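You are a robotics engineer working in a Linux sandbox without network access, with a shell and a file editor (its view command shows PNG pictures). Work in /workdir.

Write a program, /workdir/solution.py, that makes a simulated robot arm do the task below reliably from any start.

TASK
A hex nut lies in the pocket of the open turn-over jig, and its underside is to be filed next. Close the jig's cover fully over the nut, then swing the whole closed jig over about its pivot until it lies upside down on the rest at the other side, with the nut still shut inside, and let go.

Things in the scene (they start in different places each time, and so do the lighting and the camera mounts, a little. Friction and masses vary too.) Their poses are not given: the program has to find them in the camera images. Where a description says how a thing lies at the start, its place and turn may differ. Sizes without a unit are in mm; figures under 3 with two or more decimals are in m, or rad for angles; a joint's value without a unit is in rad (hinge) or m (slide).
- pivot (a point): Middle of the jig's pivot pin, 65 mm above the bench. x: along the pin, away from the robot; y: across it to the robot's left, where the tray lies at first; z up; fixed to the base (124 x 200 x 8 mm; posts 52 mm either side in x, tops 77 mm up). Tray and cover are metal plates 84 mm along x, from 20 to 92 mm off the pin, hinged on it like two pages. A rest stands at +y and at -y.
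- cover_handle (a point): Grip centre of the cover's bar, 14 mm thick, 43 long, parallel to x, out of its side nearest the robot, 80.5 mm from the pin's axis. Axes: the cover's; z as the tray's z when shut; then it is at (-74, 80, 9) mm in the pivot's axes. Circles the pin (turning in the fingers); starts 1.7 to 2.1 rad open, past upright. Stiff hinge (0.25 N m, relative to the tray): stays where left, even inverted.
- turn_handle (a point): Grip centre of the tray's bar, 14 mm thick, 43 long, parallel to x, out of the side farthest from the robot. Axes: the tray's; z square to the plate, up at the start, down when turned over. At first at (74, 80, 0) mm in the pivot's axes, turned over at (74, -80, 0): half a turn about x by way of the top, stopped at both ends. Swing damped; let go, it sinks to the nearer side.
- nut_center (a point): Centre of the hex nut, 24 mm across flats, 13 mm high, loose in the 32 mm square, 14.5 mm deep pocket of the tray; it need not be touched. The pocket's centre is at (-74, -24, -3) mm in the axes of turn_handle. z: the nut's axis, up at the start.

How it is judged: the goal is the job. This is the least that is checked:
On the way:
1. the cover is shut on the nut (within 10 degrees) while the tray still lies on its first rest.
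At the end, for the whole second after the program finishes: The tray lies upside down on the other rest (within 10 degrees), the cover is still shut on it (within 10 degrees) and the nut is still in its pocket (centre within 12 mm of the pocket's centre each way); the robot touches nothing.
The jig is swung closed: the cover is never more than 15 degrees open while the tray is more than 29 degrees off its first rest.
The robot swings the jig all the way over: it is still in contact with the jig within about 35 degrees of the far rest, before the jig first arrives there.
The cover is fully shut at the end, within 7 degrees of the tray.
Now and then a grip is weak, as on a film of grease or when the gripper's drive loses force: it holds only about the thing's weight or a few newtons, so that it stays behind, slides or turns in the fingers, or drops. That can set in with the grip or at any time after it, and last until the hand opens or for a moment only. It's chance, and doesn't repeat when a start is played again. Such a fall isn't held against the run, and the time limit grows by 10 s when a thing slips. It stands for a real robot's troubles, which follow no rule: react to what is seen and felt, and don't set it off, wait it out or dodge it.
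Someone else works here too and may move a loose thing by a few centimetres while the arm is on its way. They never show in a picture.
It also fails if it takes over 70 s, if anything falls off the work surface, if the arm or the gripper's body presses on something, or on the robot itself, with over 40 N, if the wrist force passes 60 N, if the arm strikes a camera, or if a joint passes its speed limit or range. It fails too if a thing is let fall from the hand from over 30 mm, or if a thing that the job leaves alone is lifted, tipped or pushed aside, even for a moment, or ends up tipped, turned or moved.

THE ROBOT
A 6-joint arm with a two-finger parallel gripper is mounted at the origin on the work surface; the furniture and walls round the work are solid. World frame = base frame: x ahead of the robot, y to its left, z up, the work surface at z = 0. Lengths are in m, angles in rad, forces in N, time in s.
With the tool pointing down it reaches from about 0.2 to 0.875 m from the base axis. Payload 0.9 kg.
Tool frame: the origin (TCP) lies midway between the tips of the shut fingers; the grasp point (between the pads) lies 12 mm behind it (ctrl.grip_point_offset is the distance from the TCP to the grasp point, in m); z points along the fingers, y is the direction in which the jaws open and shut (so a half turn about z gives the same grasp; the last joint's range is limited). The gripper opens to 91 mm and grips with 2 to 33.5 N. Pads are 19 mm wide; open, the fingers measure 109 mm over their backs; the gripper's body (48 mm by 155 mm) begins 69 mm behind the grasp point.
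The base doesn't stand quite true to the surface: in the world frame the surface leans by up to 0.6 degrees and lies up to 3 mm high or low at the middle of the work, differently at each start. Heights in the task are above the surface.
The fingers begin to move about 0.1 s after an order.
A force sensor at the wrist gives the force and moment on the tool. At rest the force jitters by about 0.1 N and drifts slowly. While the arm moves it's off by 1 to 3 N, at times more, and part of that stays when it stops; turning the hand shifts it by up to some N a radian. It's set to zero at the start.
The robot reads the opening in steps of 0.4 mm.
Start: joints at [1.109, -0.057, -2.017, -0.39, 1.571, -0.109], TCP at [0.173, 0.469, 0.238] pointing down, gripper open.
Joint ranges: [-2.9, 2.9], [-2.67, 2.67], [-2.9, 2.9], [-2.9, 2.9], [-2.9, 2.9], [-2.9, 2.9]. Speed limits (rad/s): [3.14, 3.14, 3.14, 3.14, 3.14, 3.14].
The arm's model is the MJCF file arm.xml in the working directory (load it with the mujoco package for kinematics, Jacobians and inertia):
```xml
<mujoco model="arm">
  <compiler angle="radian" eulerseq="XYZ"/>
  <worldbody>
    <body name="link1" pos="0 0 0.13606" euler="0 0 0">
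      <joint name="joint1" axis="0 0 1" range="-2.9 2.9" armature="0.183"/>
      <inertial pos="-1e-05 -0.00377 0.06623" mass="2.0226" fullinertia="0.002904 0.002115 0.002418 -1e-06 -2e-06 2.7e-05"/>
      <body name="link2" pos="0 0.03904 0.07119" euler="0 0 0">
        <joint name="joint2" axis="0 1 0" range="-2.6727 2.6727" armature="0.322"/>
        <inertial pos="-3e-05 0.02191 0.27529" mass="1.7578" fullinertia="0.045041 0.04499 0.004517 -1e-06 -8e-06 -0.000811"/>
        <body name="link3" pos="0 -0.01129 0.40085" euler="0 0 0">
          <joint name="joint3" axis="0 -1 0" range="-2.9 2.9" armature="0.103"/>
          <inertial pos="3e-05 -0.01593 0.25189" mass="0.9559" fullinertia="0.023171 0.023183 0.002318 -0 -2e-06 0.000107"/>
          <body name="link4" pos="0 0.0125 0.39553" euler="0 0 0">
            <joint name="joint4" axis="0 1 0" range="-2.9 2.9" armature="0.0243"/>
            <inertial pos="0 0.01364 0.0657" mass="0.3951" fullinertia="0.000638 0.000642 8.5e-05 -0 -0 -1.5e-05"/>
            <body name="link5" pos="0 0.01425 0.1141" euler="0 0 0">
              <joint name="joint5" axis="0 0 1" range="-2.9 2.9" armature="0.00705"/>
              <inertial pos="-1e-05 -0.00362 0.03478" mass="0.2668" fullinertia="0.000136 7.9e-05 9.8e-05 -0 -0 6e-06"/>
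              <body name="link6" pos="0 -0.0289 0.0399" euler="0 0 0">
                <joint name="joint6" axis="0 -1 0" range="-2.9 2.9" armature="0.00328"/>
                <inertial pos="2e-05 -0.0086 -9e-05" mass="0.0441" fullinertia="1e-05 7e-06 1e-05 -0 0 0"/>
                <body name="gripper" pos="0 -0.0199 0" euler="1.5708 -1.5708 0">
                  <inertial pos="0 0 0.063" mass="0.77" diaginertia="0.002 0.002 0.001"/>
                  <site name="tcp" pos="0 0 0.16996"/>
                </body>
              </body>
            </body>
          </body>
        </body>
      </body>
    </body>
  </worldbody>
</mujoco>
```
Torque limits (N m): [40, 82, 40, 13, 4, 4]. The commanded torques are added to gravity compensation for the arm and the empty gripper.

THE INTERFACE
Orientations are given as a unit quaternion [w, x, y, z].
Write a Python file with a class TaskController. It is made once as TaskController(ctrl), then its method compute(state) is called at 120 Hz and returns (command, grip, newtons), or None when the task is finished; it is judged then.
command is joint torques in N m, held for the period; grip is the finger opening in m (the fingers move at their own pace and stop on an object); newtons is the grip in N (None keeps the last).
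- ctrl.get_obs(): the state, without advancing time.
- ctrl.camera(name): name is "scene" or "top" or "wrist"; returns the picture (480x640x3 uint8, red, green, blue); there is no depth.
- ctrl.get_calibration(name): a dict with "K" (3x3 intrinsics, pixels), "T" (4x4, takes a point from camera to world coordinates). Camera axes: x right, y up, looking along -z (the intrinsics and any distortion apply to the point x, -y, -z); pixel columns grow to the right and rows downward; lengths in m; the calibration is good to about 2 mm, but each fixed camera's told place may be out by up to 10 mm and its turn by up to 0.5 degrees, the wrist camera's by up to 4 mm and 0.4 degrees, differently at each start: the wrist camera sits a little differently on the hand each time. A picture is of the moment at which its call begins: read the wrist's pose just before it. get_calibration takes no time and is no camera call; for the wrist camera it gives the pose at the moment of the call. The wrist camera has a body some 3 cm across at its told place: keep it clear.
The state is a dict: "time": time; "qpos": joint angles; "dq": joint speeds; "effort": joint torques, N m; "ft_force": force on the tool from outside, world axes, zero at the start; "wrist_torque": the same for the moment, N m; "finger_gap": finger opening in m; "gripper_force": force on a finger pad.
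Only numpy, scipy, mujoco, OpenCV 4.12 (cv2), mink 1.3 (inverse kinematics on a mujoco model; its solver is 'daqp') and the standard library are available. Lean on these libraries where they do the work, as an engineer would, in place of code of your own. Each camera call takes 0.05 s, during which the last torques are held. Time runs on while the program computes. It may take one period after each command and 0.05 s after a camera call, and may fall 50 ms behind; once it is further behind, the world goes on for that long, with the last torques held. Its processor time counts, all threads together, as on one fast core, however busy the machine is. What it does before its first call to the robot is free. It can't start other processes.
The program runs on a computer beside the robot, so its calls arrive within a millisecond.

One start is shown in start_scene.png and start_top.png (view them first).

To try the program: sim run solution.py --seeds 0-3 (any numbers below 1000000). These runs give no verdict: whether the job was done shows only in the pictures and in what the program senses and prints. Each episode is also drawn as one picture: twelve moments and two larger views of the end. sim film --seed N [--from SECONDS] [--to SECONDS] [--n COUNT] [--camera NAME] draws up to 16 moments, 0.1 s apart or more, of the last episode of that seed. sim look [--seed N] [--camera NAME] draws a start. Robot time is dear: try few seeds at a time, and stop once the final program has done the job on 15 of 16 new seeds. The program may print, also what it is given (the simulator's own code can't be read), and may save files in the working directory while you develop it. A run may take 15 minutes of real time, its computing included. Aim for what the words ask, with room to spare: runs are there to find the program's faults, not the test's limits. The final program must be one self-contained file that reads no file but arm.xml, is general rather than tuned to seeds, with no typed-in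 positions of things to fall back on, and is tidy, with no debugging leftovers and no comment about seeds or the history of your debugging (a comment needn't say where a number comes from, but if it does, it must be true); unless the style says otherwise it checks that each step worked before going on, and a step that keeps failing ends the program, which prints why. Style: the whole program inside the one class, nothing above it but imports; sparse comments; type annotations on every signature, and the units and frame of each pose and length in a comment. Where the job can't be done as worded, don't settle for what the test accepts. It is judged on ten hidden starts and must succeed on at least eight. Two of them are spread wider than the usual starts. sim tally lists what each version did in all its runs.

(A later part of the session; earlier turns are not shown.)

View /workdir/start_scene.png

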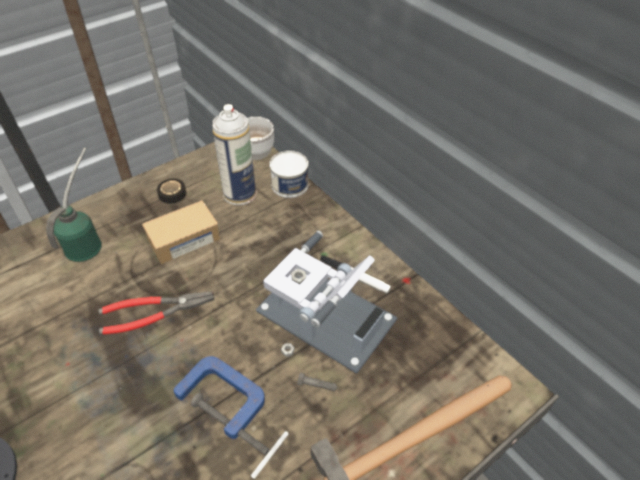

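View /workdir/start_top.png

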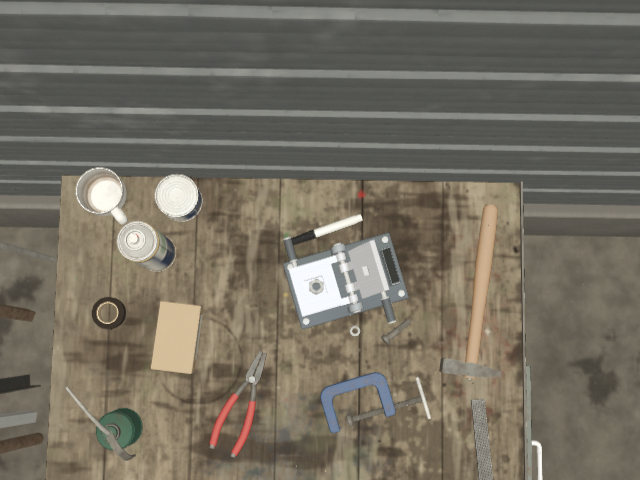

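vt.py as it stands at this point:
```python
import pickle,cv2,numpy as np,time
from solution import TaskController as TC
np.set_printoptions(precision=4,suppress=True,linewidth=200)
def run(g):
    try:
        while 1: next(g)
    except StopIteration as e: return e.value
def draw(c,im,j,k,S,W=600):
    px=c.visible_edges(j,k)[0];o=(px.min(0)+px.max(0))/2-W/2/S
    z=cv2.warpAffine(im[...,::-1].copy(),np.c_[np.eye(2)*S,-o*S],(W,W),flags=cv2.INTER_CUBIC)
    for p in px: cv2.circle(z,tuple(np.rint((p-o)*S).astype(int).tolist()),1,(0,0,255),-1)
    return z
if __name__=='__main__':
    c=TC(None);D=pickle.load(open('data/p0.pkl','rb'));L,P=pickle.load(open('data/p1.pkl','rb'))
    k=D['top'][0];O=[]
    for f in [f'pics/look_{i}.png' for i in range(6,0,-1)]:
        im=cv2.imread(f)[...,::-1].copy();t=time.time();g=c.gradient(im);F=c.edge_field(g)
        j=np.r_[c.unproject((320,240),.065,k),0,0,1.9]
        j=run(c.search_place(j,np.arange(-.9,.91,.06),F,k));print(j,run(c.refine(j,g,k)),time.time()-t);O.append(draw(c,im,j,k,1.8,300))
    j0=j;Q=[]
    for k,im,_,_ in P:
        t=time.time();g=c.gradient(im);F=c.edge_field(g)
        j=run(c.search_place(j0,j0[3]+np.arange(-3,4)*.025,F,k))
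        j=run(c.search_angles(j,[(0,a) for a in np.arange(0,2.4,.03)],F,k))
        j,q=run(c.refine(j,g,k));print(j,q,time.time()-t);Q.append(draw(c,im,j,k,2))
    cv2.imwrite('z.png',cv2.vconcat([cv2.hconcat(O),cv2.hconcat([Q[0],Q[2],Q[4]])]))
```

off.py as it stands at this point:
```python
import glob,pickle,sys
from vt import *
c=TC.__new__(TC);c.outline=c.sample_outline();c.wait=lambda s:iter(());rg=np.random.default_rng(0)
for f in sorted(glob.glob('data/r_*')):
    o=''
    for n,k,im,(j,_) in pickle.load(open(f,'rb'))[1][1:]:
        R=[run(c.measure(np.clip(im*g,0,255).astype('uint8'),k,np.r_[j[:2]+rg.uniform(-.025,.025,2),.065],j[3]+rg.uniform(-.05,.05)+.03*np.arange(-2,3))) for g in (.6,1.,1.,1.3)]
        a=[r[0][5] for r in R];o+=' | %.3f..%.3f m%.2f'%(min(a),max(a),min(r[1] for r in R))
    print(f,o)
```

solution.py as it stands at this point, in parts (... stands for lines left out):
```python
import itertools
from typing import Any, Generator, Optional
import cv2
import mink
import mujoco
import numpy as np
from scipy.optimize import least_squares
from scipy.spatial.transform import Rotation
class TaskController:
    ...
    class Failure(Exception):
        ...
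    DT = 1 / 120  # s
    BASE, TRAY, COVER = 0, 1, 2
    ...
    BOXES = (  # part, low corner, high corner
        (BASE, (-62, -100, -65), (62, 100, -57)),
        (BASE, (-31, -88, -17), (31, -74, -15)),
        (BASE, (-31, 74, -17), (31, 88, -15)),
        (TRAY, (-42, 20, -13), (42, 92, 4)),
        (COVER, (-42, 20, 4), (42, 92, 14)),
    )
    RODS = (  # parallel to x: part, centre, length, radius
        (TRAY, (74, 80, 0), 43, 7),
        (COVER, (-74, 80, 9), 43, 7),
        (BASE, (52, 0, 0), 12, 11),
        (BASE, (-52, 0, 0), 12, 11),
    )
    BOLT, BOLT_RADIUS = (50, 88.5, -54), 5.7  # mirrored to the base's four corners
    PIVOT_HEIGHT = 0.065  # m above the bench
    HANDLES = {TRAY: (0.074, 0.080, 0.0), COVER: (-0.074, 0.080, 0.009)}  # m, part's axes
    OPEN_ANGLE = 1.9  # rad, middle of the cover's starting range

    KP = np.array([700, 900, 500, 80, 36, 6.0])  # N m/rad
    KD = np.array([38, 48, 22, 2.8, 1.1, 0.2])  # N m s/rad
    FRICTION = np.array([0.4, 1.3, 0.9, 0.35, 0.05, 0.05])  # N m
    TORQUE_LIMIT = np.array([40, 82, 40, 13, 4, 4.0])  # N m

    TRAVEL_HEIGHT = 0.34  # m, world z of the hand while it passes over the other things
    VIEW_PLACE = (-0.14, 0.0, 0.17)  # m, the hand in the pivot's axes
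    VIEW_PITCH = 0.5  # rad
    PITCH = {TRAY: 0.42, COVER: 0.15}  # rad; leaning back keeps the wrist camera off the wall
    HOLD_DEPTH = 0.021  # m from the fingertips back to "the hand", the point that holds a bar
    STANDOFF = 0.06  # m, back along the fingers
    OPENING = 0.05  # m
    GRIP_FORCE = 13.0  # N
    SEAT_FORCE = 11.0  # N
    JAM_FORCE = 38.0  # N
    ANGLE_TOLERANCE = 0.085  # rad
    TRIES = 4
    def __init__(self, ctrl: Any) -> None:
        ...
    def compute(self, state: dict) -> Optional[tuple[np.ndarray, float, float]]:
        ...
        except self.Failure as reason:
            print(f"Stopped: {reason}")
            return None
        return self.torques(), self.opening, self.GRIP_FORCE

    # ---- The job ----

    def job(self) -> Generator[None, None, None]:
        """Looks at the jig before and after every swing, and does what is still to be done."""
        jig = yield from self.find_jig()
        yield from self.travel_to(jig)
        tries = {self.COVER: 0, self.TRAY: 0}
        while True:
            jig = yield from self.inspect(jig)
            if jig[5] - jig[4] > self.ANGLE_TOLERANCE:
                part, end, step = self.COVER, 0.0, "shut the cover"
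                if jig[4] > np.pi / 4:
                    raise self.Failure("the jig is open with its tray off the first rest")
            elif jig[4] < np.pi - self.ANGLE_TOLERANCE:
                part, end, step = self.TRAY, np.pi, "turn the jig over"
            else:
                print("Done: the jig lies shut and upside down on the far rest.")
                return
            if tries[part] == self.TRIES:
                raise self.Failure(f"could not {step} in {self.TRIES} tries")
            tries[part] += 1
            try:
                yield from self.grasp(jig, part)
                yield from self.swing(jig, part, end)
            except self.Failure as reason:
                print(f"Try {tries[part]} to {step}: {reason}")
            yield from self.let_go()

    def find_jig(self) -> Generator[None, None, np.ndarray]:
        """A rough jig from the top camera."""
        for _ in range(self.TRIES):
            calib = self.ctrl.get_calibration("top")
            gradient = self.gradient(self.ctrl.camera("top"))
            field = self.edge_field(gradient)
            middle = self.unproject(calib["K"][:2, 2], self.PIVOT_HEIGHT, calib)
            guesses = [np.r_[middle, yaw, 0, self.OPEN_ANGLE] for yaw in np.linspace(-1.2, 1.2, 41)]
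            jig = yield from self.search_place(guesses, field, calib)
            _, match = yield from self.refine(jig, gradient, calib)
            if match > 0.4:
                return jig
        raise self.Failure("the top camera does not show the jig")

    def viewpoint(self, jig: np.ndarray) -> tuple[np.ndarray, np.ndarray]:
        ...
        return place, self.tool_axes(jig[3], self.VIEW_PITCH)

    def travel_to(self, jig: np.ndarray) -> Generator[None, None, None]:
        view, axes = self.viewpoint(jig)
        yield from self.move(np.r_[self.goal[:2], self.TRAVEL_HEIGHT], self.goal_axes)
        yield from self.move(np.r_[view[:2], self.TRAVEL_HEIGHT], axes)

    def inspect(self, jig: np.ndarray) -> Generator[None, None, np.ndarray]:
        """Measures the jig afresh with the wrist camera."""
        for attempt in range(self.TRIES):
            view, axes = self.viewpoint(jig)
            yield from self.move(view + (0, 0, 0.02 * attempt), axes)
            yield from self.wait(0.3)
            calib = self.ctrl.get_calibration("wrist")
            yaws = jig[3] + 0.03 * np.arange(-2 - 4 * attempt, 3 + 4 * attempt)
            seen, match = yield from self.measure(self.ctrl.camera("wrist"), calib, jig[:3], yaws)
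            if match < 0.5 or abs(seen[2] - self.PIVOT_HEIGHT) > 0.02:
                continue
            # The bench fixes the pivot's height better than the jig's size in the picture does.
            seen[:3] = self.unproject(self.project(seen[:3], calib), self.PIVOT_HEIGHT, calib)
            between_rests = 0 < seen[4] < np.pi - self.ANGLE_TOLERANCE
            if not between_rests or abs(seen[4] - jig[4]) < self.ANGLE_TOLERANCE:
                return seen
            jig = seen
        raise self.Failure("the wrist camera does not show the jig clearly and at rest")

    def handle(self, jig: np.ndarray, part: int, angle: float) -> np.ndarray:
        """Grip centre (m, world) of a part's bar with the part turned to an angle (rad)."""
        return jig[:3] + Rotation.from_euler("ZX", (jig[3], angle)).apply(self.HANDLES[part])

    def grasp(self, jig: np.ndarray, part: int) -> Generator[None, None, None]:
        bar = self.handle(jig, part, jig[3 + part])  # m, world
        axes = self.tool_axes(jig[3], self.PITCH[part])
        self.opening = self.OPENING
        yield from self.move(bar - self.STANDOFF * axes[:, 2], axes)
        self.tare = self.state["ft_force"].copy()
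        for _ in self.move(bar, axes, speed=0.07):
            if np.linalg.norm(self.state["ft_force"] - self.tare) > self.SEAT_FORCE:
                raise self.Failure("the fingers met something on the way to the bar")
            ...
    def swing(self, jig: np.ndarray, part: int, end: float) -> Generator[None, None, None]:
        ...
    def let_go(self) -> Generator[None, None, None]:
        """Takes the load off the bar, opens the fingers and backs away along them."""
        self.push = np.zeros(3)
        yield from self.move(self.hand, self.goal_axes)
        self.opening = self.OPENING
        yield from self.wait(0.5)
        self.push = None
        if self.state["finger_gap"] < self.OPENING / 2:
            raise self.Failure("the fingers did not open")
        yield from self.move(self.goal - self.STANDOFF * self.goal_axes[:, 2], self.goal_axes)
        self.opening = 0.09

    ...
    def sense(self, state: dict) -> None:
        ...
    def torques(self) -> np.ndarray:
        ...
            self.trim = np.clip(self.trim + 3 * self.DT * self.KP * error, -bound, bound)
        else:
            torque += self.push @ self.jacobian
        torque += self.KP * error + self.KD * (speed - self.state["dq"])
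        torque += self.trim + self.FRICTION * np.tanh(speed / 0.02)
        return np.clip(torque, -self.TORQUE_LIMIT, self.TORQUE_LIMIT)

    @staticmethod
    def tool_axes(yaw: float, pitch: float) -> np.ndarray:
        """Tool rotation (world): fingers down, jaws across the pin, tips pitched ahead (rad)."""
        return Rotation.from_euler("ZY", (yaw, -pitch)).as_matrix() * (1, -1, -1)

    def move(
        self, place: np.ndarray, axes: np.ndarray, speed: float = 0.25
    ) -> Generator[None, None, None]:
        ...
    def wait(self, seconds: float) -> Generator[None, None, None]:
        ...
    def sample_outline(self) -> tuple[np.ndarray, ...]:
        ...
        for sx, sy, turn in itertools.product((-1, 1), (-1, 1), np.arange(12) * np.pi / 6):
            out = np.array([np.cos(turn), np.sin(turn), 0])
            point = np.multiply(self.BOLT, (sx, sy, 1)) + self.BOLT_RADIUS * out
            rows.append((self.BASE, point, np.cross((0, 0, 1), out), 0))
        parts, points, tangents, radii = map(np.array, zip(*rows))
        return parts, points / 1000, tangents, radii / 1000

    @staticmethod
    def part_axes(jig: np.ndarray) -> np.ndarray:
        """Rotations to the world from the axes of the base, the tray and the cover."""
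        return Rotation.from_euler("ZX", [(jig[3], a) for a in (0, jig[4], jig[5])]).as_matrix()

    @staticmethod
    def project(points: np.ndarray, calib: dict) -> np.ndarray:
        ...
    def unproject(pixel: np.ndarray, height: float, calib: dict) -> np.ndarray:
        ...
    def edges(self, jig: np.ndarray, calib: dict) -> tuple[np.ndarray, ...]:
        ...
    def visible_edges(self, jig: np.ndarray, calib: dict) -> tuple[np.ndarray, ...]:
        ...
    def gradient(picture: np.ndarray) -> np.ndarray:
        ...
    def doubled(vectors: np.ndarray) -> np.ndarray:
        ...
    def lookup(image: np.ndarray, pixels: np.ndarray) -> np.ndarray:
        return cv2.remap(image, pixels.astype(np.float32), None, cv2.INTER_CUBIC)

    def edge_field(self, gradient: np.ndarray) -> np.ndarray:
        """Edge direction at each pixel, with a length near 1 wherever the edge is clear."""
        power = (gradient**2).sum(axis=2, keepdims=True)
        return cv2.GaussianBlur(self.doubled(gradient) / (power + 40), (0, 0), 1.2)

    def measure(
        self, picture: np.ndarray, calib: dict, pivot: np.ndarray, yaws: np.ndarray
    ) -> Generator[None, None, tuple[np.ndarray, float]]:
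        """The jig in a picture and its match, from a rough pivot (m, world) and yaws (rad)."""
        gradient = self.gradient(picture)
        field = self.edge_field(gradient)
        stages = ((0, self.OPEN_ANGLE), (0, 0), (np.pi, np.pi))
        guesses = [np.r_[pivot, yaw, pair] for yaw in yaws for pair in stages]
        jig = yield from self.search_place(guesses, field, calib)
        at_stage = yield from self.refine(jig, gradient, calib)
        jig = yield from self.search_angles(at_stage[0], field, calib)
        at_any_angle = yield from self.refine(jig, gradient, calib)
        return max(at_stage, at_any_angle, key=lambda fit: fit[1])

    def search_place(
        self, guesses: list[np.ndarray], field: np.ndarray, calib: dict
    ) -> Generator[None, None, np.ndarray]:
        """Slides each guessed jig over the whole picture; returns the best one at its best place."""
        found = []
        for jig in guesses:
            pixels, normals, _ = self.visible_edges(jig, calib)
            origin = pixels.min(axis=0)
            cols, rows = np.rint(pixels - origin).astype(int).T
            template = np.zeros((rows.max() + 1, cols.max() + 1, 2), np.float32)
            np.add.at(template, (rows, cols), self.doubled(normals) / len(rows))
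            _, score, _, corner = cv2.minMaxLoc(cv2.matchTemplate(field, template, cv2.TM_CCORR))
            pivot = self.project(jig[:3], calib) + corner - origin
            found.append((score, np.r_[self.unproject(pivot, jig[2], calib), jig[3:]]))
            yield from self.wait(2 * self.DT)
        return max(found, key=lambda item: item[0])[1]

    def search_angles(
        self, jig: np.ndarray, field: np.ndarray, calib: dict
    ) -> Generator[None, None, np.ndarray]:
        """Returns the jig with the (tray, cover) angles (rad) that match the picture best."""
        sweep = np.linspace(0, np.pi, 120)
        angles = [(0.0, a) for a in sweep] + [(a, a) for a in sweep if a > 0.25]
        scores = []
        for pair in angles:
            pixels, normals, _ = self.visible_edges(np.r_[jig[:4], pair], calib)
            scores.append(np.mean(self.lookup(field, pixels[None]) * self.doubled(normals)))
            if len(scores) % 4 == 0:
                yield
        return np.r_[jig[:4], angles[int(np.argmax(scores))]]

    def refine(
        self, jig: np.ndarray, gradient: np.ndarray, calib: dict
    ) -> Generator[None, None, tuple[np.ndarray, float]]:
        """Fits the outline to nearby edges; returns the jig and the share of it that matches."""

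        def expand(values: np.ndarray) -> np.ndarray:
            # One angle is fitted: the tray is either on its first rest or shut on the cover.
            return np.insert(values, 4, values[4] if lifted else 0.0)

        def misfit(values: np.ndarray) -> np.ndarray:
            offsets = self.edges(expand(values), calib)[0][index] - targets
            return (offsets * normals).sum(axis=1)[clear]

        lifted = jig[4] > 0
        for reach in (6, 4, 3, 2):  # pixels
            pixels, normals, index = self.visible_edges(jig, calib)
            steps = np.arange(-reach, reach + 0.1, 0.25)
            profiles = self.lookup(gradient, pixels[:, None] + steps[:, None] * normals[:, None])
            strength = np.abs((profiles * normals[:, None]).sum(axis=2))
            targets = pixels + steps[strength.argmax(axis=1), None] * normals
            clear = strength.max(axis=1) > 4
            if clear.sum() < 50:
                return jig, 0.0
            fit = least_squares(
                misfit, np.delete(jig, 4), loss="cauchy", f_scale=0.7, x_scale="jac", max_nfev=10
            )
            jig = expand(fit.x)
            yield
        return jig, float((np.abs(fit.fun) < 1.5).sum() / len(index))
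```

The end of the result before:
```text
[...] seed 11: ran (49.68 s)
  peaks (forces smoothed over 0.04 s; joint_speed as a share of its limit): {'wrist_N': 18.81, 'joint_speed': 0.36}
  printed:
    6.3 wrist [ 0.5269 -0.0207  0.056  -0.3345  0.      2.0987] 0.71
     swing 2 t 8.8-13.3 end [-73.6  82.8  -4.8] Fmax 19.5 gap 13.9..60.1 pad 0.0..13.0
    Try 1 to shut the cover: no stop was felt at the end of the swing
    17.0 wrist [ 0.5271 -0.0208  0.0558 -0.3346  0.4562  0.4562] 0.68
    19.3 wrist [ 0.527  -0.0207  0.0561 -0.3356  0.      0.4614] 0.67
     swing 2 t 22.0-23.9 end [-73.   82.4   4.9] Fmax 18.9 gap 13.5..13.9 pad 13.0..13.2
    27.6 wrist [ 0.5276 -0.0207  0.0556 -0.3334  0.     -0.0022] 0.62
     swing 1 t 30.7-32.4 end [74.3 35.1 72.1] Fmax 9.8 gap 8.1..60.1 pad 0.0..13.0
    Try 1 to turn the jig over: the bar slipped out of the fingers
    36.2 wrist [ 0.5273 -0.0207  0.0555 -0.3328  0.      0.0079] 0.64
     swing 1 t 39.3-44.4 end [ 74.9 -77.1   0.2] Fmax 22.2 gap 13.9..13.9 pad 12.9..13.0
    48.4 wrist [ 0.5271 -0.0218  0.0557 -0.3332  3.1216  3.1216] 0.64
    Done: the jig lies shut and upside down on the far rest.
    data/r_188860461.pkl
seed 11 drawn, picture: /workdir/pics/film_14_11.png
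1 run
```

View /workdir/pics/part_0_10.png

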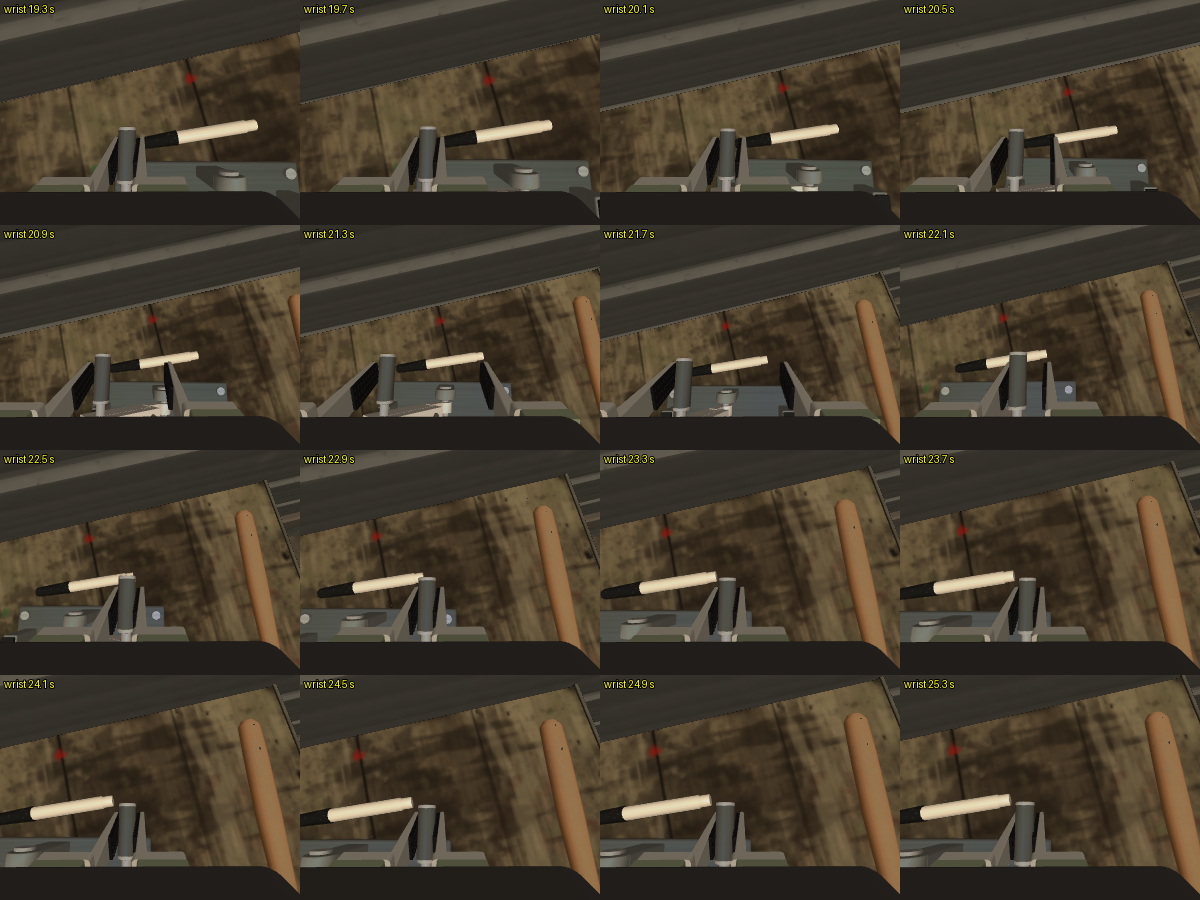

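```bash
cd /workdir; python - <<'E'
s=open('solution.py').read()
def R(a,b):
    global s
    assert a in s,a
    s=s.replace(a,b)
def S(a,b,new):
    global s
    i=s.index(a); j=s.index(b,i); s=s[:i]+new+s[j:]
S("    def job(","    def find_jig(",'''    def job(self) -> Generator[None, None, None]:
        jig = yield from self.find_jig()
        yield from self.travel_to(jig)
        jig = yield from self.inspect(jig, self.COVER, self.OPEN_SPAN)
        jig = yield from self.turn(jig, self.COVER, 0.0, "shut the cover")
        yield from self.turn(jig, self.TRAY, np.pi, "turn the jig over")
        print("Done: the jig lies shut and upside down on the far rest.")

    def turn(
        self, jig: np.ndarray, part: int, end: float, step: str
    ) -> Generator[None, None, np.ndarray]:
        """Swings a part by its bar until it is seen at the end angle (rad); returns the jig."""
        span = (jig[3 + part], end)
        for attempt in range(self.TRIES):
            stop_felt = True
            try:
                yield from self.grasp(jig, part)
                yield from self.swing(jig, part, end)
            except self.Failure as reason:
                print(f"Try {attempt + 1} to {step}: {reason}")
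                stop_felt = False
            yield from self.let_go()
            jig = yield from self.inspect(jig, part, span)
            # The tray's weight seats it, but the stiff cover has to be pressed home.
            if jig[3 + part] == end and (stop_felt or part == self.TRAY):
                return jig
        raise self.Failure(f"could not {step} in {self.TRIES} tries")

''')
R("    OPEN_ANGLE = 1.9  # rad, middle of the cover's starting range","    OPEN_SPAN = (1.7, 2.1)  # rad, the cover at the start")
R('''            guesses = [np.r_[middle, yaw, 0, self.OPEN_ANGLE] for yaw in np.linspace(-1.2, 1.2, 41)]
''','''            yaws = np.linspace(-1.2, 1.2, 41)  # rad
            guesses = [np.r_[middle, yaw, 0, np.mean(self.OPEN_SPAN)] for yaw in yaws]
''')
R("_, match = yield from self.refine(jig, gradient","_, match = yield from self.refine(jig, self.COVER, gradient")
S("    def inspect(","    def handle(",'''    def inspect(
        self, jig: np.ndarray, part: int, span: tuple[float, float]
    ) -> Generator[None, None, np.ndarray]:
        """Measures the jig with the wrist camera; the part's angle is in or near a span (rad)."""
        for attempt in range(self.TRIES):
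            view, axes = self.viewpoint(jig)
            yield from self.move(view + (0, 0, 0.02 * attempt), axes)  # m, world
            yield from self.wait(0.3)
            yaws = jig[3] + 0.03 * np.arange(-2 - 4 * attempt, 3 + 4 * attempt)  # rad
            guesses = [self.posed(np.r_[jig[:3], yaw], part, a) for yaw in yaws for a in span]
            calib = self.ctrl.get_calibration("wrist")
            picture = self.ctrl.camera("wrist")
            seen, match = yield from self.measure(picture, calib, guesses, part, span)
            if match < 0.5 or abs(seen[2] - self.PIVOT_HEIGHT) > 0.02:  # m
                continue
            # The bench fixes the pivot's height better than the jig's size in the picture does.
            seen[:3] = self.unproject(self.project(seen[:3], calib), self.PIVOT_HEIGHT, calib)
            for stop in (0.0, np.pi):
                if abs(seen[3 + part] - stop) < self.ANGLE_TOLERANCE:
                    return self.posed(seen, part, stop)
            # A tray between its rests may still be sinking, so two looks must agree.
            if abs(seen[4] - jig[4]) < self.ANGLE_TOLERANCE:
                return seen
            jig = seen
        raise self.Failure("the wrist camera does not show the jig clearly and at rest")

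''')
S("    def measure(","    def search_place(",'''    def measure(
        self,
        picture: np.ndarray,
        calib: dict,
        guesses: list[np.ndarray],
        part: int,
        span: tuple[float, float],
    ) -> Generator[None, None, tuple[np.ndarray, float]]:
        """The best fit and its match, with the part at either end of a span (rad) or between."""
        gradient = self.gradient(picture)
        field = self.edge_field(gradient)
        jig = yield from self.search_place(guesses, field, calib)
        fits = []
        for angle in span:
            fit = yield from self.refine(self.posed(jig, part, angle), part, gradient, calib)
            fits.append(fit)
        jig, _ = max(fits, key=lambda item: item[1])
        jig = yield from self.search_angle(jig, part, span, field, calib)
        fits.append((yield from self.refine(jig, part, gradient, calib)))
        return max(fits, key=lambda item: item[1])

''')
S("    def search_angles(","    def refine(",'''    def search_angle(
        self, jig: np.ndarray, part: int, span: tuple[float, float], field: np.ndarray, calib: dict
    ) -> Generator[None, None, np.ndarray]:
        """The jig with the part at the angle in or near a span (rad) that matches best."""
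        angles = np.arange(max(min(span) - 0.3, 0), min(max(span) + 0.3, np.pi), 0.02)
        found = []
        for angle in angles:
            trial = self.posed(jig, part, angle)
            pixels, normals, _ = self.visible_edges(trial, calib)
            found.append((np.mean(self.lookup(field, pixels[None]) * self.doubled(normals)), trial))
            if len(found) % 4 == 0:
                yield
        return max(found, key=lambda item: item[0])[1]

''')
R("self, jig: np.ndarray, gradient: np.ndarray, calib","self, jig: np.ndarray, part: int, gradient: np.ndarray, calib")
S("        def expand(","        def misfit(","")
R("expand(values)","self.posed(values, part, values[4])")
R("expand(fit.x)","self.posed(fit.x, part, fit.x[4])")
R("        lifted = jig[4] > 0\n","")
R('''    @staticmethod
    def part_axes(''','''    def posed(self, jig: np.ndarray, part: int, angle: float) -> np.ndarray:
        """The jig with the cover alone, or the tray and its shut cover, at an angle (rad)."""
        return np.r_[jig[:4], angle if part == self.TRAY else 0.0, angle]

    @staticmethod
    def part_axes(''')
R('''        self.opening = 0.09
''','''        self.opening = 0.09  # m, clear of the wrist camera's view
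''')
R('''< 0.019:''','''< 0.019:  # m''')
R('''< 0.007:''','''< 0.007:  # m''')
R("  # as felt","  # m, as felt")
open('solution.py','w').write(s)
E
cat > off.py <<'E'
import glob,pickle,sys
from vt import *
c=TC.__new__(TC);c.outline=c.sample_outline();c.wait=lambda s:iter(());rg=np.random.default_rng(0)
for f in sorted(glob.glob('data/r_*')):
    o='';P=pickle.load(open(f,'rb'))[1][1:];a0=P[0][3][0][5]
    for n,k,im,(j,_) in P:
      for part,span in ([(1,(0,np.pi))] if j[5]>2.6 else [(2,(1.7,2.1)),(2,(a0,0))] if j[5]>1.5 else [(2,(a0,0)),(1,(0,np.pi))]):
        R=[]
        for g in (.6,1.,1.3):
            b=np.r_[j[:2]+rg.uniform(-.025,.025,2),.065];y=j[3]+rg.uniform(-.05,.05)+.03*np.arange(-2,3)
            R.append(run(c.measure(np.clip(im*g,0,255).astype('uint8'),k,[c.posed(np.r_[b,w],part,a) for w in y for a in span],part,span)))
        a=[r[0][5] for r in R];o+=' | %.3f..%.3f m%.2f'%(min(a),max(a),min(r[1] for r in R))
    print(f[7:16],o)
E
python off.py; cat solution.py; awk 'length>100' solution.py
```

```text
188140463  | 1.732..1.733 m0.73 | 1.732..1.733 m0.73 | 0.034..0.062 m0.65 | 0.030..0.061 m0.66 | 3.136..3.138 m0.64
188361567  | 1.716..1.719 m0.65 | -0.094..1.717 m0.66 | 0.023..0.049 m0.59 | 0.062..0.063 m0.64 | 3.106..3.131 m0.61
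188363104  | 2.014..2.016 m0.71 | 2.013..2.016 m0.71 | 0.014..0.030 m0.66 | 0.014..0.032 m0.67 | 3.107..3.125 m0.62
188363187  | 1.985..1.988 m0.75 | 1.985..1.988 m0.75 | 0.029..0.052 m0.66 | 0.025..0.045 m0.64 | 3.086..3.092 m0.65
188363954  | 1.856..1.857 m0.71 | 1.856..1.857 m0.72 | 0.021..0.040 m0.67 | 0.031..0.056 m0.67 | 3.109..3.125 m0.69
188386636  | 1.943..1.945 m0.75 | 1.943..1.945 m0.75 | 0.037..0.065 m0.66 | 0.038..0.059 m0.66 | 3.131..3.138 m0.58
188693051  | 1.801..1.803 m0.75 | 1.801..1.802 m0.75 | 0.024..0.043 m0.65 | 0.021..0.035 m0.67 | 3.115..3.131 m0.70
188694124  | 1.959..1.962 m0.75 | 1.958..1.962 m0.75 | 0.031..0.057 m0.64 | 0.012..0.028 m0.65 | 3.135..3.140 m0.60
188696018  | 2.070..2.076 m0.75 | 2.070..2.076 m0.75 | 0.044..0.069 m0.64 | 0.032..0.047 m0.61 | 3.108..3.116 m0.62
188697455  | 1.813..1.814 m0.65 | 1.814..1.814 m0.65 | 0.014..0.030 m0.61 | 0.009..0.015 m0.62 | 3.098..3.125 m0.55 | 3.076..3.122 m0.60
188726252  | 1.804..1.805 m0.72 | 1.804..1.805 m0.72 | 0.027..0.042 m0.66 | 0.023..0.035 m0.68 | 3.105..3.112 m0.62
188860461  | 2.097..2.099 m0.64 | 2.097..2.099 m0.64 | 0.465..0.470 m0.67 | -0.183..0.433 m0.13 | 0.462..0.466 m0.65 | 0.346..0.454 m0.62 | 0.002..0.020 m0.59 | 0.043..0.844 m0.15 | 0.009..0.040 m0.60 | 0.052..0.059 m0.64 | 3.118..3.126 m0.58
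import itertools
from typing import Any, Generator, Optional

import cv2
import mink
import mujoco
import numpy as np
from scipy.optimize import least_squares
from scipy.spatial.transform import Rotation


class TaskController:
    """Shuts the turn-over jig's cover, then swings the closed jig onto its far rest.

    A "jig" is [x, y, z, yaw, tray angle, cover angle]: the pivot's place (m, world), its turn
    about the vertical, and each plate's turn about the pin from the first rest (rad).
    The steps of the job are generators that yield once per control period.
    """

    class Failure(Exception):
        """A step could not be done."""

    DT = 1 / 120  # s
    BASE, TRAY, COVER = 0, 1, 2

    # Jig shape: mm, in each part's own axes, with the origin at the pivot.
    BOXES = (  # part, low corner, high corner
        (BASE, (-62, -100, -65), (62, 100, -57)),
        (BASE, (-31, -88, -17), (31, -74, -15)),
        (BASE, (-31, 74, -17), (31, 88, -15)),
        (TRAY, (-42, 20, -13), (42, 92, 4)),
        (COVER, (-42, 20, 4), (42, 92, 14)),
    )
    RODS = (  # parallel to x: part, centre, length, radius
        (TRAY, (74, 80, 0), 43, 7),
        (COVER, (-74, 80, 9), 43, 7),
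        (BASE, (52, 0, 0), 12, 11),
        (BASE, (-52, 0, 0), 12, 11),
    )
    BOLT, BOLT_RADIUS = (50, 88.5, -54), 5.7  # mirrored to the base's four corners
    PIVOT_HEIGHT = 0.065  # m above the bench
    HANDLES = {TRAY: (0.074, 0.080, 0.0), COVER: (-0.074, 0.080, 0.009)}  # m, part's axes
    OPEN_SPAN = (1.7, 2.1)  # rad, the cover at the start

    KP = np.array([700, 900, 500, 80, 36, 6.0])  # N m/rad
    KD = np.array([38, 48, 22, 2.8, 1.1, 0.2])  # N m s/rad
    FRICTION = np.array([0.4, 1.3, 0.9, 0.35, 0.05, 0.05])  # N m
    TORQUE_LIMIT = np.array([40, 82, 40, 13, 4, 4.0])  # N m

    TRAVEL_HEIGHT = 0.34  # m, world z of the hand while it passes over the other things
    VIEW_PLACE = (-0.14, 0.0, 0.17)  # m, the hand in the pivot's axes
    VIEW_PITCH = 0.5  # rad
    PITCH = {TRAY: 0.42, COVER: 0.15}  # rad; leaning back keeps the wrist camera off the wall
    HOLD_DEPTH = 0.021  # m from the fingertips back to "the hand", the point that holds a bar
    STANDOFF = 0.06  # m, back along the fingers
    OPENING = 0.05  # m
    GRIP_FORCE = 13.0  # N
    SEAT_FORCE = 11.0  # N
    JAM_FORCE = 38.0  # N
    ANGLE_TOLERANCE = 0.085  # rad
    TRIES = 4

    def __init__(self, ctrl: Any) -> None:
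        cv2.setNumThreads(1)
        self.ctrl = ctrl
        self.outline = self.sample_outline()
        self.model = mujoco.MjModel.from_xml_path("arm.xml")
        self.model.site("tcp").pos[2] -= self.HOLD_DEPTH
        self.data = mujoco.MjData(self.model)
        self.plan = mink.Configuration(self.model)
        self.reach = mink.FrameTask("tcp", "site", position_cost=1.0, orientation_cost=0.3)
        self.limits = [
            mink.ConfigurationLimit(self.model),
            mink.VelocityLimit(self.model, {f"joint{i}": 2.0 for i in range(1, 7)}),
        ]
        self.jacobian = np.zeros((3, 6))
        self.speed = np.zeros(6)  # rad/s, planned
        self.trim = np.zeros(6)  # N m, integral term
        self.push: Optional[np.ndarray] = None  # N, world; set only while a bar is held
        self.tare = np.zeros(3)  # N, world
        self.sense(ctrl.get_obs())
        self.plan.update(self.state["qpos"])
        self.goal, self.goal_axes = self.hand, self.hand_axes  # m and rotation, world
        self.opening = self.state["finger_gap"]  # m
        self.steps = self.job()

    def compute(self, state: dict) -> Optional[tuple[np.ndarray, float, float]]:
        self.sense(state)
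        try:
            next(self.steps)
        except StopIteration:
            return None
        except self.Failure as reason:
            print(f"Stopped: {reason}")
            return None
        return self.torques(), self.opening, self.GRIP_FORCE

    # ---- The job ----

    def job(self) -> Generator[None, None, None]:
        jig = yield from self.find_jig()
        yield from self.travel_to(jig)
        jig = yield from self.inspect(jig, self.COVER, self.OPEN_SPAN)
        jig = yield from self.turn(jig, self.COVER, 0.0, "shut the cover")
        yield from self.turn(jig, self.TRAY, np.pi, "turn the jig over")
        print("Done: the jig lies shut and upside down on the far rest.")

    def turn(
        self, jig: np.ndarray, part: int, end: float, step: str
    ) -> Generator[None, None, np.ndarray]:
        """Swings a part by its bar until it is seen at the end angle (rad); returns the jig."""
        span = (jig[3 + part], end)
        for attempt in range(self.TRIES):
            stop_felt = True
            try:
                yield from self.grasp(jig, part)
                yield from self.swing(jig, part, end)
            except self.Failure as reason:
                print(f"Try {attempt + 1} to {step}: {reason}")
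                stop_felt = False
            yield from self.let_go()
            jig = yield from self.inspect(jig, part, span)
            # The tray's weight seats it, but the stiff cover has to be pressed home.
            if jig[3 + part] == end and (stop_felt or part == self.TRAY):
                return jig
        raise self.Failure(f"could not {step} in {self.TRIES} tries")

    def find_jig(self) -> Generator[None, None, np.ndarray]:
        """A rough jig from the top camera."""
        for _ in range(self.TRIES):
            calib = self.ctrl.get_calibration("top")
            gradient = self.gradient(self.ctrl.camera("top"))
            field = self.edge_field(gradient)
            middle = self.unproject(calib["K"][:2, 2], self.PIVOT_HEIGHT, calib)
            yaws = np.linspace(-1.2, 1.2, 41)  # rad
            guesses = [np.r_[middle, yaw, 0, np.mean(self.OPEN_SPAN)] for yaw in yaws]
            jig = yield from self.search_place(guesses, field, calib)
            _, match = yield from self.refine(jig, self.COVER, gradient, calib)
            if match > 0.4:
                return jig
        raise self.Failure("the top camera does not show the jig")

    def viewpoint(self, jig: np.ndarray) -> tuple[np.ndarray, np.ndarray]:
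        """The hand's place (m) and rotation (world) for looking at the jig."""
        place = jig[:3] + self.part_axes(jig)[self.BASE] @ self.VIEW_PLACE
        return place, self.tool_axes(jig[3], self.VIEW_PITCH)

    def travel_to(self, jig: np.ndarray) -> Generator[None, None, None]:
        view, axes = self.viewpoint(jig)
        yield from self.move(np.r_[self.goal[:2], self.TRAVEL_HEIGHT], self.goal_axes)
        yield from self.move(np.r_[view[:2], self.TRAVEL_HEIGHT], axes)

    def inspect(
        self, jig: np.ndarray, part: int, span: tuple[float, float]
    ) -> Generator[None, None, np.ndarray]:
        """Measures the jig with the wrist camera; the part's angle is in or near a span (rad)."""
        for attempt in range(self.TRIES):
            view, axes = self.viewpoint(jig)
            yield from self.move(view + (0, 0, 0.02 * attempt), axes)  # m, world
            yield from self.wait(0.3)
            yaws = jig[3] + 0.03 * np.arange(-2 - 4 * attempt, 3 + 4 * attempt)  # rad
            guesses = [self.posed(np.r_[jig[:3], yaw], part, a) for yaw in yaws for a in span]
            calib = self.ctrl.get_calibration("wrist")
            picture = self.ctrl.camera("wrist")
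            seen, match = yield from self.measure(picture, calib, guesses, part, span)
            if match < 0.5 or abs(seen[2] - self.PIVOT_HEIGHT) > 0.02:  # m
                continue
            # The bench fixes the pivot's height better than the jig's size in the picture does.
            seen[:3] = self.unproject(self.project(seen[:3], calib), self.PIVOT_HEIGHT, calib)
            for stop in (0.0, np.pi):
                if abs(seen[3 + part] - stop) < self.ANGLE_TOLERANCE:
                    return self.posed(seen, part, stop)
            # A tray between its rests may still be sinking, so two looks must agree.
            if abs(seen[4] - jig[4]) < self.ANGLE_TOLERANCE:
                return seen
            jig = seen
        raise self.Failure("the wrist camera does not show the jig clearly and at rest")

    def handle(self, jig: np.ndarray, part: int, angle: float) -> np.ndarray:
        """Grip centre (m, world) of a part's bar with the part turned to an angle (rad)."""
        return jig[:3] + Rotation.from_euler("ZX", (jig[3], angle)).apply(self.HANDLES[part])

    def grasp(self, jig: np.ndarray, part: int) -> Generator[None, None, None]:
        bar = self.handle(jig, part, jig[3 + part])  # m, world
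        axes = self.tool_axes(jig[3], self.PITCH[part])
        self.opening = self.OPENING
        yield from self.move(bar - self.STANDOFF * axes[:, 2], axes)
        self.tare = self.state["ft_force"].copy()
        for _ in self.move(bar, axes, speed=0.07):
            if np.linalg.norm(self.state["ft_force"] - self.tare) > self.SEAT_FORCE:
                raise self.Failure("the fingers met something on the way to the bar")
            yield
        yield from self.wait(0.15)
        self.opening, self.push = 0.0, np.zeros(3)
        yield from self.wait(0.7)
        if not 0.010 < self.state["finger_gap"] < 0.019:  # m
            raise self.Failure("the fingers did not close on the bar")

    def swing(self, jig: np.ndarray, part: int, end: float) -> Generator[None, None, None]:
        """Carries the held bar round the pin until its stop is felt near the end angle (rad)."""
        start = jig[3 + part]
        jig = np.r_[jig[:3] + self.hand - self.handle(jig, part, start), jig[3:]]  # m, as felt
        sense = np.sign(end - start)
        pin = self.part_axes(jig)[self.BASE][:, 0]
        angle, rate, drive, load = start, 0.0, 0.0, 0.0  # rad, rad/s, N, N
        while (left := sense * (end - angle)) > -0.18:
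            rate = min(rate + 1.5 * self.DT, 0.8, max(0.2, 2 * left))
            angle += sense * rate * self.DT
            tangent = sense * np.cross(pin, self.goal - jig[:3])
            tangent /= np.linalg.norm(tangent)
            # Integral action along the arc only, so the arm stays springy towards the pin.
            drive = np.clip(drive + 3000 * self.DT * tangent @ (self.goal - self.hand), -15, 15)
            self.goal, self.push = self.handle(jig, part, angle), drive * tangent
            yield
            force = self.state["ft_force"] - self.tare
            load += 0.25 * (-force @ tangent - load)
            if self.state["finger_gap"] < 0.007:  # m
                raise self.Failure("the bar slipped out of the fingers")
            if np.linalg.norm(force) > self.JAM_FORCE:
                raise self.Failure("the swing jammed")
            if left < 0.1 and load > self.SEAT_FORCE:
                return
        raise self.Failure("no stop was felt at the end of the swing")

    def let_go(self) -> Generator[None, None, None]:
        """Takes the load off the bar, opens the fingers and backs away along them."""
        self.push = np.zeros(3)
        yield from self.move(self.hand, self.goal_axes)
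        self.opening = self.OPENING
        yield from self.wait(0.5)
        self.push = None
        if self.state["finger_gap"] < self.OPENING / 2:
            raise self.Failure("the fingers did not open")
        yield from self.move(self.goal - self.STANDOFF * self.goal_axes[:, 2], self.goal_axes)
        self.opening = 0.09  # m, clear of the wrist camera's view

    # ---- Arm ----

    def sense(self, state: dict) -> None:
        self.state = state
        self.data.qpos[:] = state["qpos"]
        mujoco.mj_forward(self.model, self.data)
        site = self.data.site("tcp")
        mujoco.mj_jacSite(self.model, self.data, self.jacobian, None, site.id)
        self.hand, self.hand_axes = site.xpos.copy(), site.xmat.reshape(3, 3).copy()  # m, world

    def torques(self) -> np.ndarray:
        """Joint servo (N m) towards the hand's goal pose."""
        turn = mink.SO3.from_matrix(self.goal_axes)
        self.reach.set_target(mink.SE3.from_rotation_and_translation(turn, self.goal))
        speed = mink.solve_ik(self.plan, [self.reach], self.DT, "daqp", 1e-6, limits=self.limits)
        error = self.plan.q - self.state["qpos"]
        self.plan.integrate_inplace(speed, self.DT)
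        torque = np.zeros(6)
        mujoco.mj_mulM(self.model, self.data, torque, np.clip((speed - self.speed) / self.DT, -6, 6))
        self.speed = speed
        if self.push is None:
            bound = self.TORQUE_LIMIT / 12
            self.trim = np.clip(self.trim + 3 * self.DT * self.KP * error, -bound, bound)
        else:
            torque += self.push @ self.jacobian
        torque += self.KP * error + self.KD * (speed - self.state["dq"])
        torque += self.trim + self.FRICTION * np.tanh(speed / 0.02)
        return np.clip(torque, -self.TORQUE_LIMIT, self.TORQUE_LIMIT)

    @staticmethod
    def tool_axes(yaw: float, pitch: float) -> np.ndarray:
        """Tool rotation (world): fingers down, jaws across the pin, tips pitched ahead (rad)."""
        return Rotation.from_euler("ZY", (yaw, -pitch)).as_matrix() * (1, -1, -1)

    def move(
        self, place: np.ndarray, axes: np.ndarray, speed: float = 0.25
    ) -> Generator[None, None, None]:
        """Moves the hand straight to a place (m, world) and rotation, at a mean speed (m/s)."""
        start, start_axes = self.goal, self.goal_axes
        turn = Rotation.from_matrix(axes @ start_axes.T).as_rotvec()
        length = np.linalg.norm(place - start)
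        duration = max(0.2, length / speed, np.sqrt(8 * length), np.linalg.norm(turn) / 0.7)
        for u in np.linspace(0, 1, int(duration / self.DT)):
            share = u**3 * (10 - 15 * u + 6 * u**2)
            self.goal = start + share * (place - start)
            self.goal_axes = Rotation.from_rotvec(share * turn).as_matrix() @ start_axes
            yield

    def wait(self, seconds: float) -> Generator[None, None, None]:
        until = self.state["time"] + seconds
        while self.state["time"] < until:
            yield

    # ---- Vision ----

    def sample_outline(self) -> tuple[np.ndarray, ...]:
        """Edge samples: part, point (m), unit tangent (part's axes), rod radius (m) or 0."""
        rows = []
        for part, low, high in self.BOXES:
            corners = np.array(list(itertools.product(*zip(low, high))), float)
            for a, b in itertools.combinations(corners, 2):
                if np.count_nonzero(b - a) == 1:
                    length = np.linalg.norm(b - a)
                    for point in np.linspace(a, b, int(length / 5) + 1)[1:-1]:
                        rows.append((part, point, (b - a) / length, 0))
        along = np.array([1.0, 0, 0])
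        for part, centre, length, radius in self.RODS:
            for x, side in itertools.product(np.arange(3, length - 2, 3) - length / 2, (-1, 1)):
                rows.append((part, centre + x * along, side * along, radius))
        for sx, sy, turn in itertools.product((-1, 1), (-1, 1), np.arange(12) * np.pi / 6):
            out = np.array([np.cos(turn), np.sin(turn), 0])
            point = np.multiply(self.BOLT, (sx, sy, 1)) + self.BOLT_RADIUS * out
            rows.append((self.BASE, point, np.cross((0, 0, 1), out), 0))
        parts, points, tangents, radii = map(np.array, zip(*rows))
        return parts, points / 1000, tangents, radii / 1000

    def posed(self, jig: np.ndarray, part: int, angle: float) -> np.ndarray:
        """The jig with the cover alone, or the tray and its shut cover, at an angle (rad)."""
        return np.r_[jig[:4], angle if part == self.TRAY else 0.0, angle]

    @staticmethod
    def part_axes(jig: np.ndarray) -> np.ndarray:
        """Rotations to the world from the axes of the base, the tray and the cover."""
        return Rotation.from_euler("ZX", [(jig[3], a) for a in (0, jig[4], jig[5])]).as_matrix()

    @staticmethod
    def project(points: np.ndarray, calib: dict) -> np.ndarray:
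        """Pixels (column, row) of points (m, world)."""
        rays = ((points - calib["T"][:3, 3]) @ calib["T"][:3, :3] * (1, -1, -1)) @ calib["K"].T
        return rays[..., :2] / rays[..., 2:]

    @staticmethod
    def unproject(pixel: np.ndarray, height: float, calib: dict) -> np.ndarray:
        """The point (m, world) seen at a pixel, given its height (m, world)."""
        ray = calib["T"][:3, :3] @ (np.linalg.solve(calib["K"], (*pixel, 1)) * (1, -1, -1))
        eye = calib["T"][:3, 3]
        return eye + ray * (height - eye[2]) / ray[2]

    def edges(self, jig: np.ndarray, calib: dict) -> tuple[np.ndarray, ...]:
        """The outline as a camera would see it: pixels, unit image normals, points (m, world)."""
        parts, points, tangents, radii = self.outline
        axes = self.part_axes(jig)[parts]
        points = np.einsum("nij,nj->ni", axes, points) + jig[:3]
        tangents = np.einsum("nij,nj->ni", axes, tangents)
        side = np.cross(tangents, points - calib["T"][:3, 3])
        points += side * (radii / np.linalg.norm(side, axis=1))[:, None]
        pixels = self.project(points, calib)
        normals = (self.project(points + 1e-3 * tangents, calib) - pixels)[:, ::-1] * (1, -1)
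        return pixels, normals / np.linalg.norm(normals, axis=1, keepdims=True), points

    def visible_edges(self, jig: np.ndarray, calib: dict) -> tuple[np.ndarray, ...]:
        """Pixels, normals and indices of the edge samples that no box of the jig hides."""
        pixels, normals, points = self.edges(jig, calib)
        axes = self.part_axes(jig)
        seen = np.ones(len(points), bool)
        for part, low, high in self.BOXES:
            start = (points - jig[:3]) @ axes[part] * 1000  # mm, part's axes
            ray = (calib["T"][:3, 3] - points) @ axes[part] + 1e-12
            a, b = (np.add(low, 0.2) - start) / ray, (np.add(high, -0.2) - start) / ray
            enter, leave = np.minimum(a, b).max(axis=1), np.maximum(a, b).min(axis=1)
            seen &= leave < np.maximum(enter, 0)
        return pixels[seen], normals[seen], np.flatnonzero(seen)

    @staticmethod
    def gradient(picture: np.ndarray) -> np.ndarray:
        """Grey levels per pixel along the columns and the rows."""
        grey = cv2.cvtColor(picture, cv2.COLOR_RGB2GRAY).astype(np.float32)
        return np.dstack([cv2.Sobel(grey, -1, 1, 0), cv2.Sobel(grey, -1, 0, 1)]) / 8

    @staticmethod
    def doubled(vectors: np.ndarray) -> np.ndarray:
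        """Image vectors squared as complex numbers, which makes opposite directions equal."""
        x, y = vectors[..., 0], vectors[..., 1]
        return np.stack([x * x - y * y, 2 * x * y], axis=-1)

    @staticmethod
    def lookup(image: np.ndarray, pixels: np.ndarray) -> np.ndarray:
        return cv2.remap(image, pixels.astype(np.float32), None, cv2.INTER_CUBIC)

    def edge_field(self, gradient: np.ndarray) -> np.ndarray:
        """Edge direction at each pixel, with a length near 1 wherever the edge is clear."""
        power = (gradient**2).sum(axis=2, keepdims=True)
        return cv2.GaussianBlur(self.doubled(gradient) / (power + 40), (0, 0), 1.2)

    def measure(
        self,
        picture: np.ndarray,
        calib: dict,
        guesses: list[np.ndarray],
        part: int,
        span: tuple[float, float],
    ) -> Generator[None, None, tuple[np.ndarray, float]]:
        """The best fit and its match, with the part at either end of a span (rad) or between."""
        gradient = self.gradient(picture)
        field = self.edge_field(gradient)
        jig = yield from self.search_place(guesses, field, calib)
        fits = []
        for angle in span:
            fit = yield from self.refine(self.posed(jig, part, angle), part, gradient, calib)
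            fits.append(fit)
        jig, _ = max(fits, key=lambda item: item[1])
        jig = yield from self.search_angle(jig, part, span, field, calib)
        fits.append((yield from self.refine(jig, part, gradient, calib)))
        return max(fits, key=lambda item: item[1])

    def search_place(
        self, guesses: list[np.ndarray], field: np.ndarray, calib: dict
    ) -> Generator[None, None, np.ndarray]:
        """Slides each guessed jig over the whole picture; returns the best one at its best place."""
        found = []
        for jig in guesses:
            pixels, normals, _ = self.visible_edges(jig, calib)
            origin = pixels.min(axis=0)
            cols, rows = np.rint(pixels - origin).astype(int).T
            template = np.zeros((rows.max() + 1, cols.max() + 1, 2), np.float32)
            np.add.at(template, (rows, cols), self.doubled(normals) / len(rows))
            _, score, _, corner = cv2.minMaxLoc(cv2.matchTemplate(field, template, cv2.TM_CCORR))
            pivot = self.project(jig[:3], calib) + corner - origin
            found.append((score, np.r_[self.unproject(pivot, jig[2], calib), jig[3:]]))
            yield from self.wait(2 * self.DT)
        return max(found, key=lambda item: item[0])[1]

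    def search_angle(
        self, jig: np.ndarray, part: int, span: tuple[float, float], field: np.ndarray, calib: dict
    ) -> Generator[None, None, np.ndarray]:
        """The jig with the part at the angle in or near a span (rad) that matches best."""
        angles = np.arange(max(min(span) - 0.3, 0), min(max(span) + 0.3, np.pi), 0.02)
        found = []
        for angle in angles:
            trial = self.posed(jig, part, angle)
            pixels, normals, _ = self.visible_edges(trial, calib)
            found.append((np.mean(self.lookup(field, pixels[None]) * self.doubled(normals)), trial))
            if len(found) % 4 == 0:
                yield
        return max(found, key=lambda item: item[0])[1]

    def refine(
        self, jig: np.ndarray, part: int, gradient: np.ndarray, calib: dict
    ) -> Generator[None, None, tuple[np.ndarray, float]]:
        """Fits the outline to nearby edges; returns the jig and the share of it that matches."""

        def misfit(values: np.ndarray) -> np.ndarray:
            offsets = self.edges(self.posed(values, part, values[4]), calib)[0][index] - targets
            return (offsets * normals).sum(axis=1)[clear]

        for reach in (6, 4, 3, 2):  # pixels
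            pixels, normals, index = self.visible_edges(jig, calib)
            steps = np.arange(-reach, reach + 0.1, 0.25)
            profiles = self.lookup(gradient, pixels[:, None] + steps[:, None] * normals[:, None])
            strength = np.abs((profiles * normals[:, None]).sum(axis=2))
            targets = pixels + steps[strength.argmax(axis=1), None] * normals
            clear = strength.max(axis=1) > 4
            if clear.sum() < 50:
                return jig, 0.0
            fit = least_squares(
                misfit, np.delete(jig, 4), loss="cauchy", f_scale=0.7, x_scale="jac", max_nfev=10
            )
            jig = self.posed(fit.x, part, fit.x[4])
            yield
        return jig, float((np.abs(fit.fun) < 1.5).sum() / len(index))
        mujoco.mj_mulM(self.model, self.data, torque, np.clip((speed - self.speed) / self.DT, -6, 6))
        """Slides each guessed jig over the whole picture; returns the best one at its best place."""
```

```bash
cd /workdir; python - <<'E'
s=open('solution.py').read()
def R(a,b):
    global s
    assert a in s,a
    s=s.replace(a,b)
R("sense = np.sign(end - start)","sense = 1 if part == self.TRAY else -1")
R('''        torque = np.zeros(6)
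        mujoco.mj_mulM(self.model, self.data, torque, np.clip((speed - self.speed) / self.DT, -6, 6))
''','''        acceleration = np.clip((speed - self.speed) / self.DT, -6, 6)  # rad/s^2
        torque = np.zeros(6)
        mujoco.mj_mulM(self.model, self.data, torque, acceleration)
''')
R("returns the best one at its best place.","returns the best, where it fits.")
R("        found = []\n        for jig in guesses:","        field = cv2.GaussianBlur(field, (0, 0), 1.6)\n        found = []\n        for jig in guesses:")
R('''            guesses = [self.posed(np.r_[jig[:3], yaw], part, a) for yaw in yaws for a in span]
''','''            angles = np.linspace(*span, 2 if attempt == 0 else 5)  # rad
            guesses = [self.posed(np.r_[jig[:3], yaw], part, a) for yaw in yaws for a in angles]
''')
R("np.arange(-2 - 4 * attempt, 3 + 4 * attempt)","np.arange(-2 - attempt, 3 + attempt)")
R("(TRAY, (-42, 20, -13), (42, 92, 4))","(TRAY, (-42.5, 19.5, -13.5), (42.5, 92.5, 4.5))")
R("(COVER, (-42, 20, 4), (42, 92, 14))","(COVER, (-42.5, 19.5, 4.5), (42.5, 92.5, 14.5))")
R("(50, 88.5, -54), 5.7","(50.4, 88.9, -53.2), 5.9")
R("# Jig shape: mm,","# The jig's shape as it appears in pictures: mm,")
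open('solution.py','w').write(s)
E
python off.py; python - <<'E'
import glob,pickle
from vt import *
c=TC.__new__(TC);c.outline=c.sample_outline();c.wait=lambda s:iter(())
for f in sorted(glob.glob('data/r_*')):
    P=pickle.load(open(f,'rb'))[1];k,im=P[0][1:3];o=[]
    for rot,g in ((0,1),(20,.6),(-20,1.3)):
        class C:
            get_calibration=lambda n:k
            camera=lambda n:np.clip(cv2.warpAffine(im,cv2.getRotationMatrix2D(tuple(c.project(P[1][3][0][:3],k)),rot,1),(640,480))*float(g),0,255).astype('uint8')
        c.ctrl=C;o.append(((run(c.find_jig())-P[1][3][0])[[0,1,3]]-[0,0,np.radians(rot)]).round(3))
    print(*o)
E
```

```text
188140463  | 1.727..1.729 m0.74 | 1.728..1.729 m0.76 | 0.003..0.021 m0.67 | 0.012..0.026 m0.64 | 3.134..3.142 m0.63
188361567  | 1.710..1.712 m0.69 | 1.710..1.712 m0.68 | -0.007..0.009 m0.61 | 0.021..0.032 m0.62 | 3.135..3.146 m0.63
188363104  | 2.011..2.011 m0.72 | 2.011..2.011 m0.72 | -0.002..0.005 m0.66 | 0.007..0.112 m0.66 | 3.126..3.134 m0.61
188363187  | 1.977..1.980 m0.78 | 1.977..1.980 m0.77 | 0.003..0.019 m0.68 | 0.003..0.012 m0.68 | 3.095..3.108 m0.71
188363954  | 1.850..1.851 m0.72 | 1.850..1.851 m0.74 | -0.002..0.010 m0.69 | 0.017..0.027 m0.69 | 3.130..3.135 m0.66
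188386636  | 1.939..1.942 m0.76 | 1.939..1.942 m0.76 | 0.013..0.030 m0.67 | 0.024..0.036 m0.67 | 3.130..3.139 m0.59
188693051  | 1.795..1.797 m0.74 | 1.795..1.797 m0.74 | 0.000..0.011 m0.69 | 0.009..0.016 m0.69 | 3.127..3.135 m0.72
188694124  | 1.955..1.956 m0.76 | 1.955..1.956 m0.78 | 0.005..0.020 m0.65 | 0.000..0.007 m0.66 | 3.131..3.138 m0.61
188696018  | 2.064..2.067 m0.76 | 2.064..2.067 m0.76 | 0.012..0.025 m0.64 | 0.015..0.023 m0.63 | 3.105..3.119 m0.67
188697455  | 1.809..1.809 m0.65 | 1.809..1.809 m0.65 | -0.012..-0.002 m0.61 | -0.006..-0.002 m0.61 | 3.117..3.129 m0.59 | 3.116..3.135 m0.62
188726252  | 1.799..1.799 m0.73 | 1.799..1.799 m0.73 | 0.002..0.010 m0.68 | 0.015..0.021 m0.68 | 3.123..3.132 m0.66
188860461  | 2.089..2.091 m0.70 | 2.089..2.091 m0.69 | 0.451..0.454 m0.71 | 0.348..0.840 m0.16 | 0.449..0.451 m0.68 | 0.333..0.434 m0.65 | -0.033..-0.019 m0.62 | 0.000..0.033 m0.62 | -0.022..-0.009 m0.63 | 0.005..0.010 m0.62 | 3.117..3.129 m0.61
[ 0.008  0.    -0.023] [ 0.009  0.003 -0.012] [ 0.009 -0.002 -0.034]
[ 0.002 -0.009  0.003] [ 0.005 -0.009  0.014] [-0.002 -0.007 -0.008]
[-0.005  0.01  -0.016] [-0.008  0.008 -0.005] [-0.001  0.012 -0.027]
[-0.01   0.008 -0.013] [-0.011  0.002 -0.002] [-0.006  0.012 -0.024]
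[ 0.011  0.004 -0.009] [0.01  0.008 0.002] [ 0.011  0.002 -0.02 ]
[-0.003  0.001 -0.027] [-0.004  0.    -0.016] [-0.002  0.005 -0.038]
[ 0.002 -0.002  0.011] [ 0.003 -0.003  0.022] [ 0.002 -0.003 -0.   ]
[ 0.    -0.002  0.026] [ 0.002 -0.003 -0.023] [ 0.    -0.001  0.015]
[ 0.003 -0.006 -0.018] [ 0.005 -0.005 -0.007] [ 0.001 -0.005  0.031]
[ 0.01   0.007 -0.015] [ 0.007  0.008 -0.004] [ 0.011  0.004 -0.026]
[0.002 0.001 0.004] [0.001 0.002 0.014] [ 0.003  0.002 -0.007]
[-0.005 -0.     0.034] [-0.005 -0.003 -0.015] [-0.005  0.002  0.024]
```

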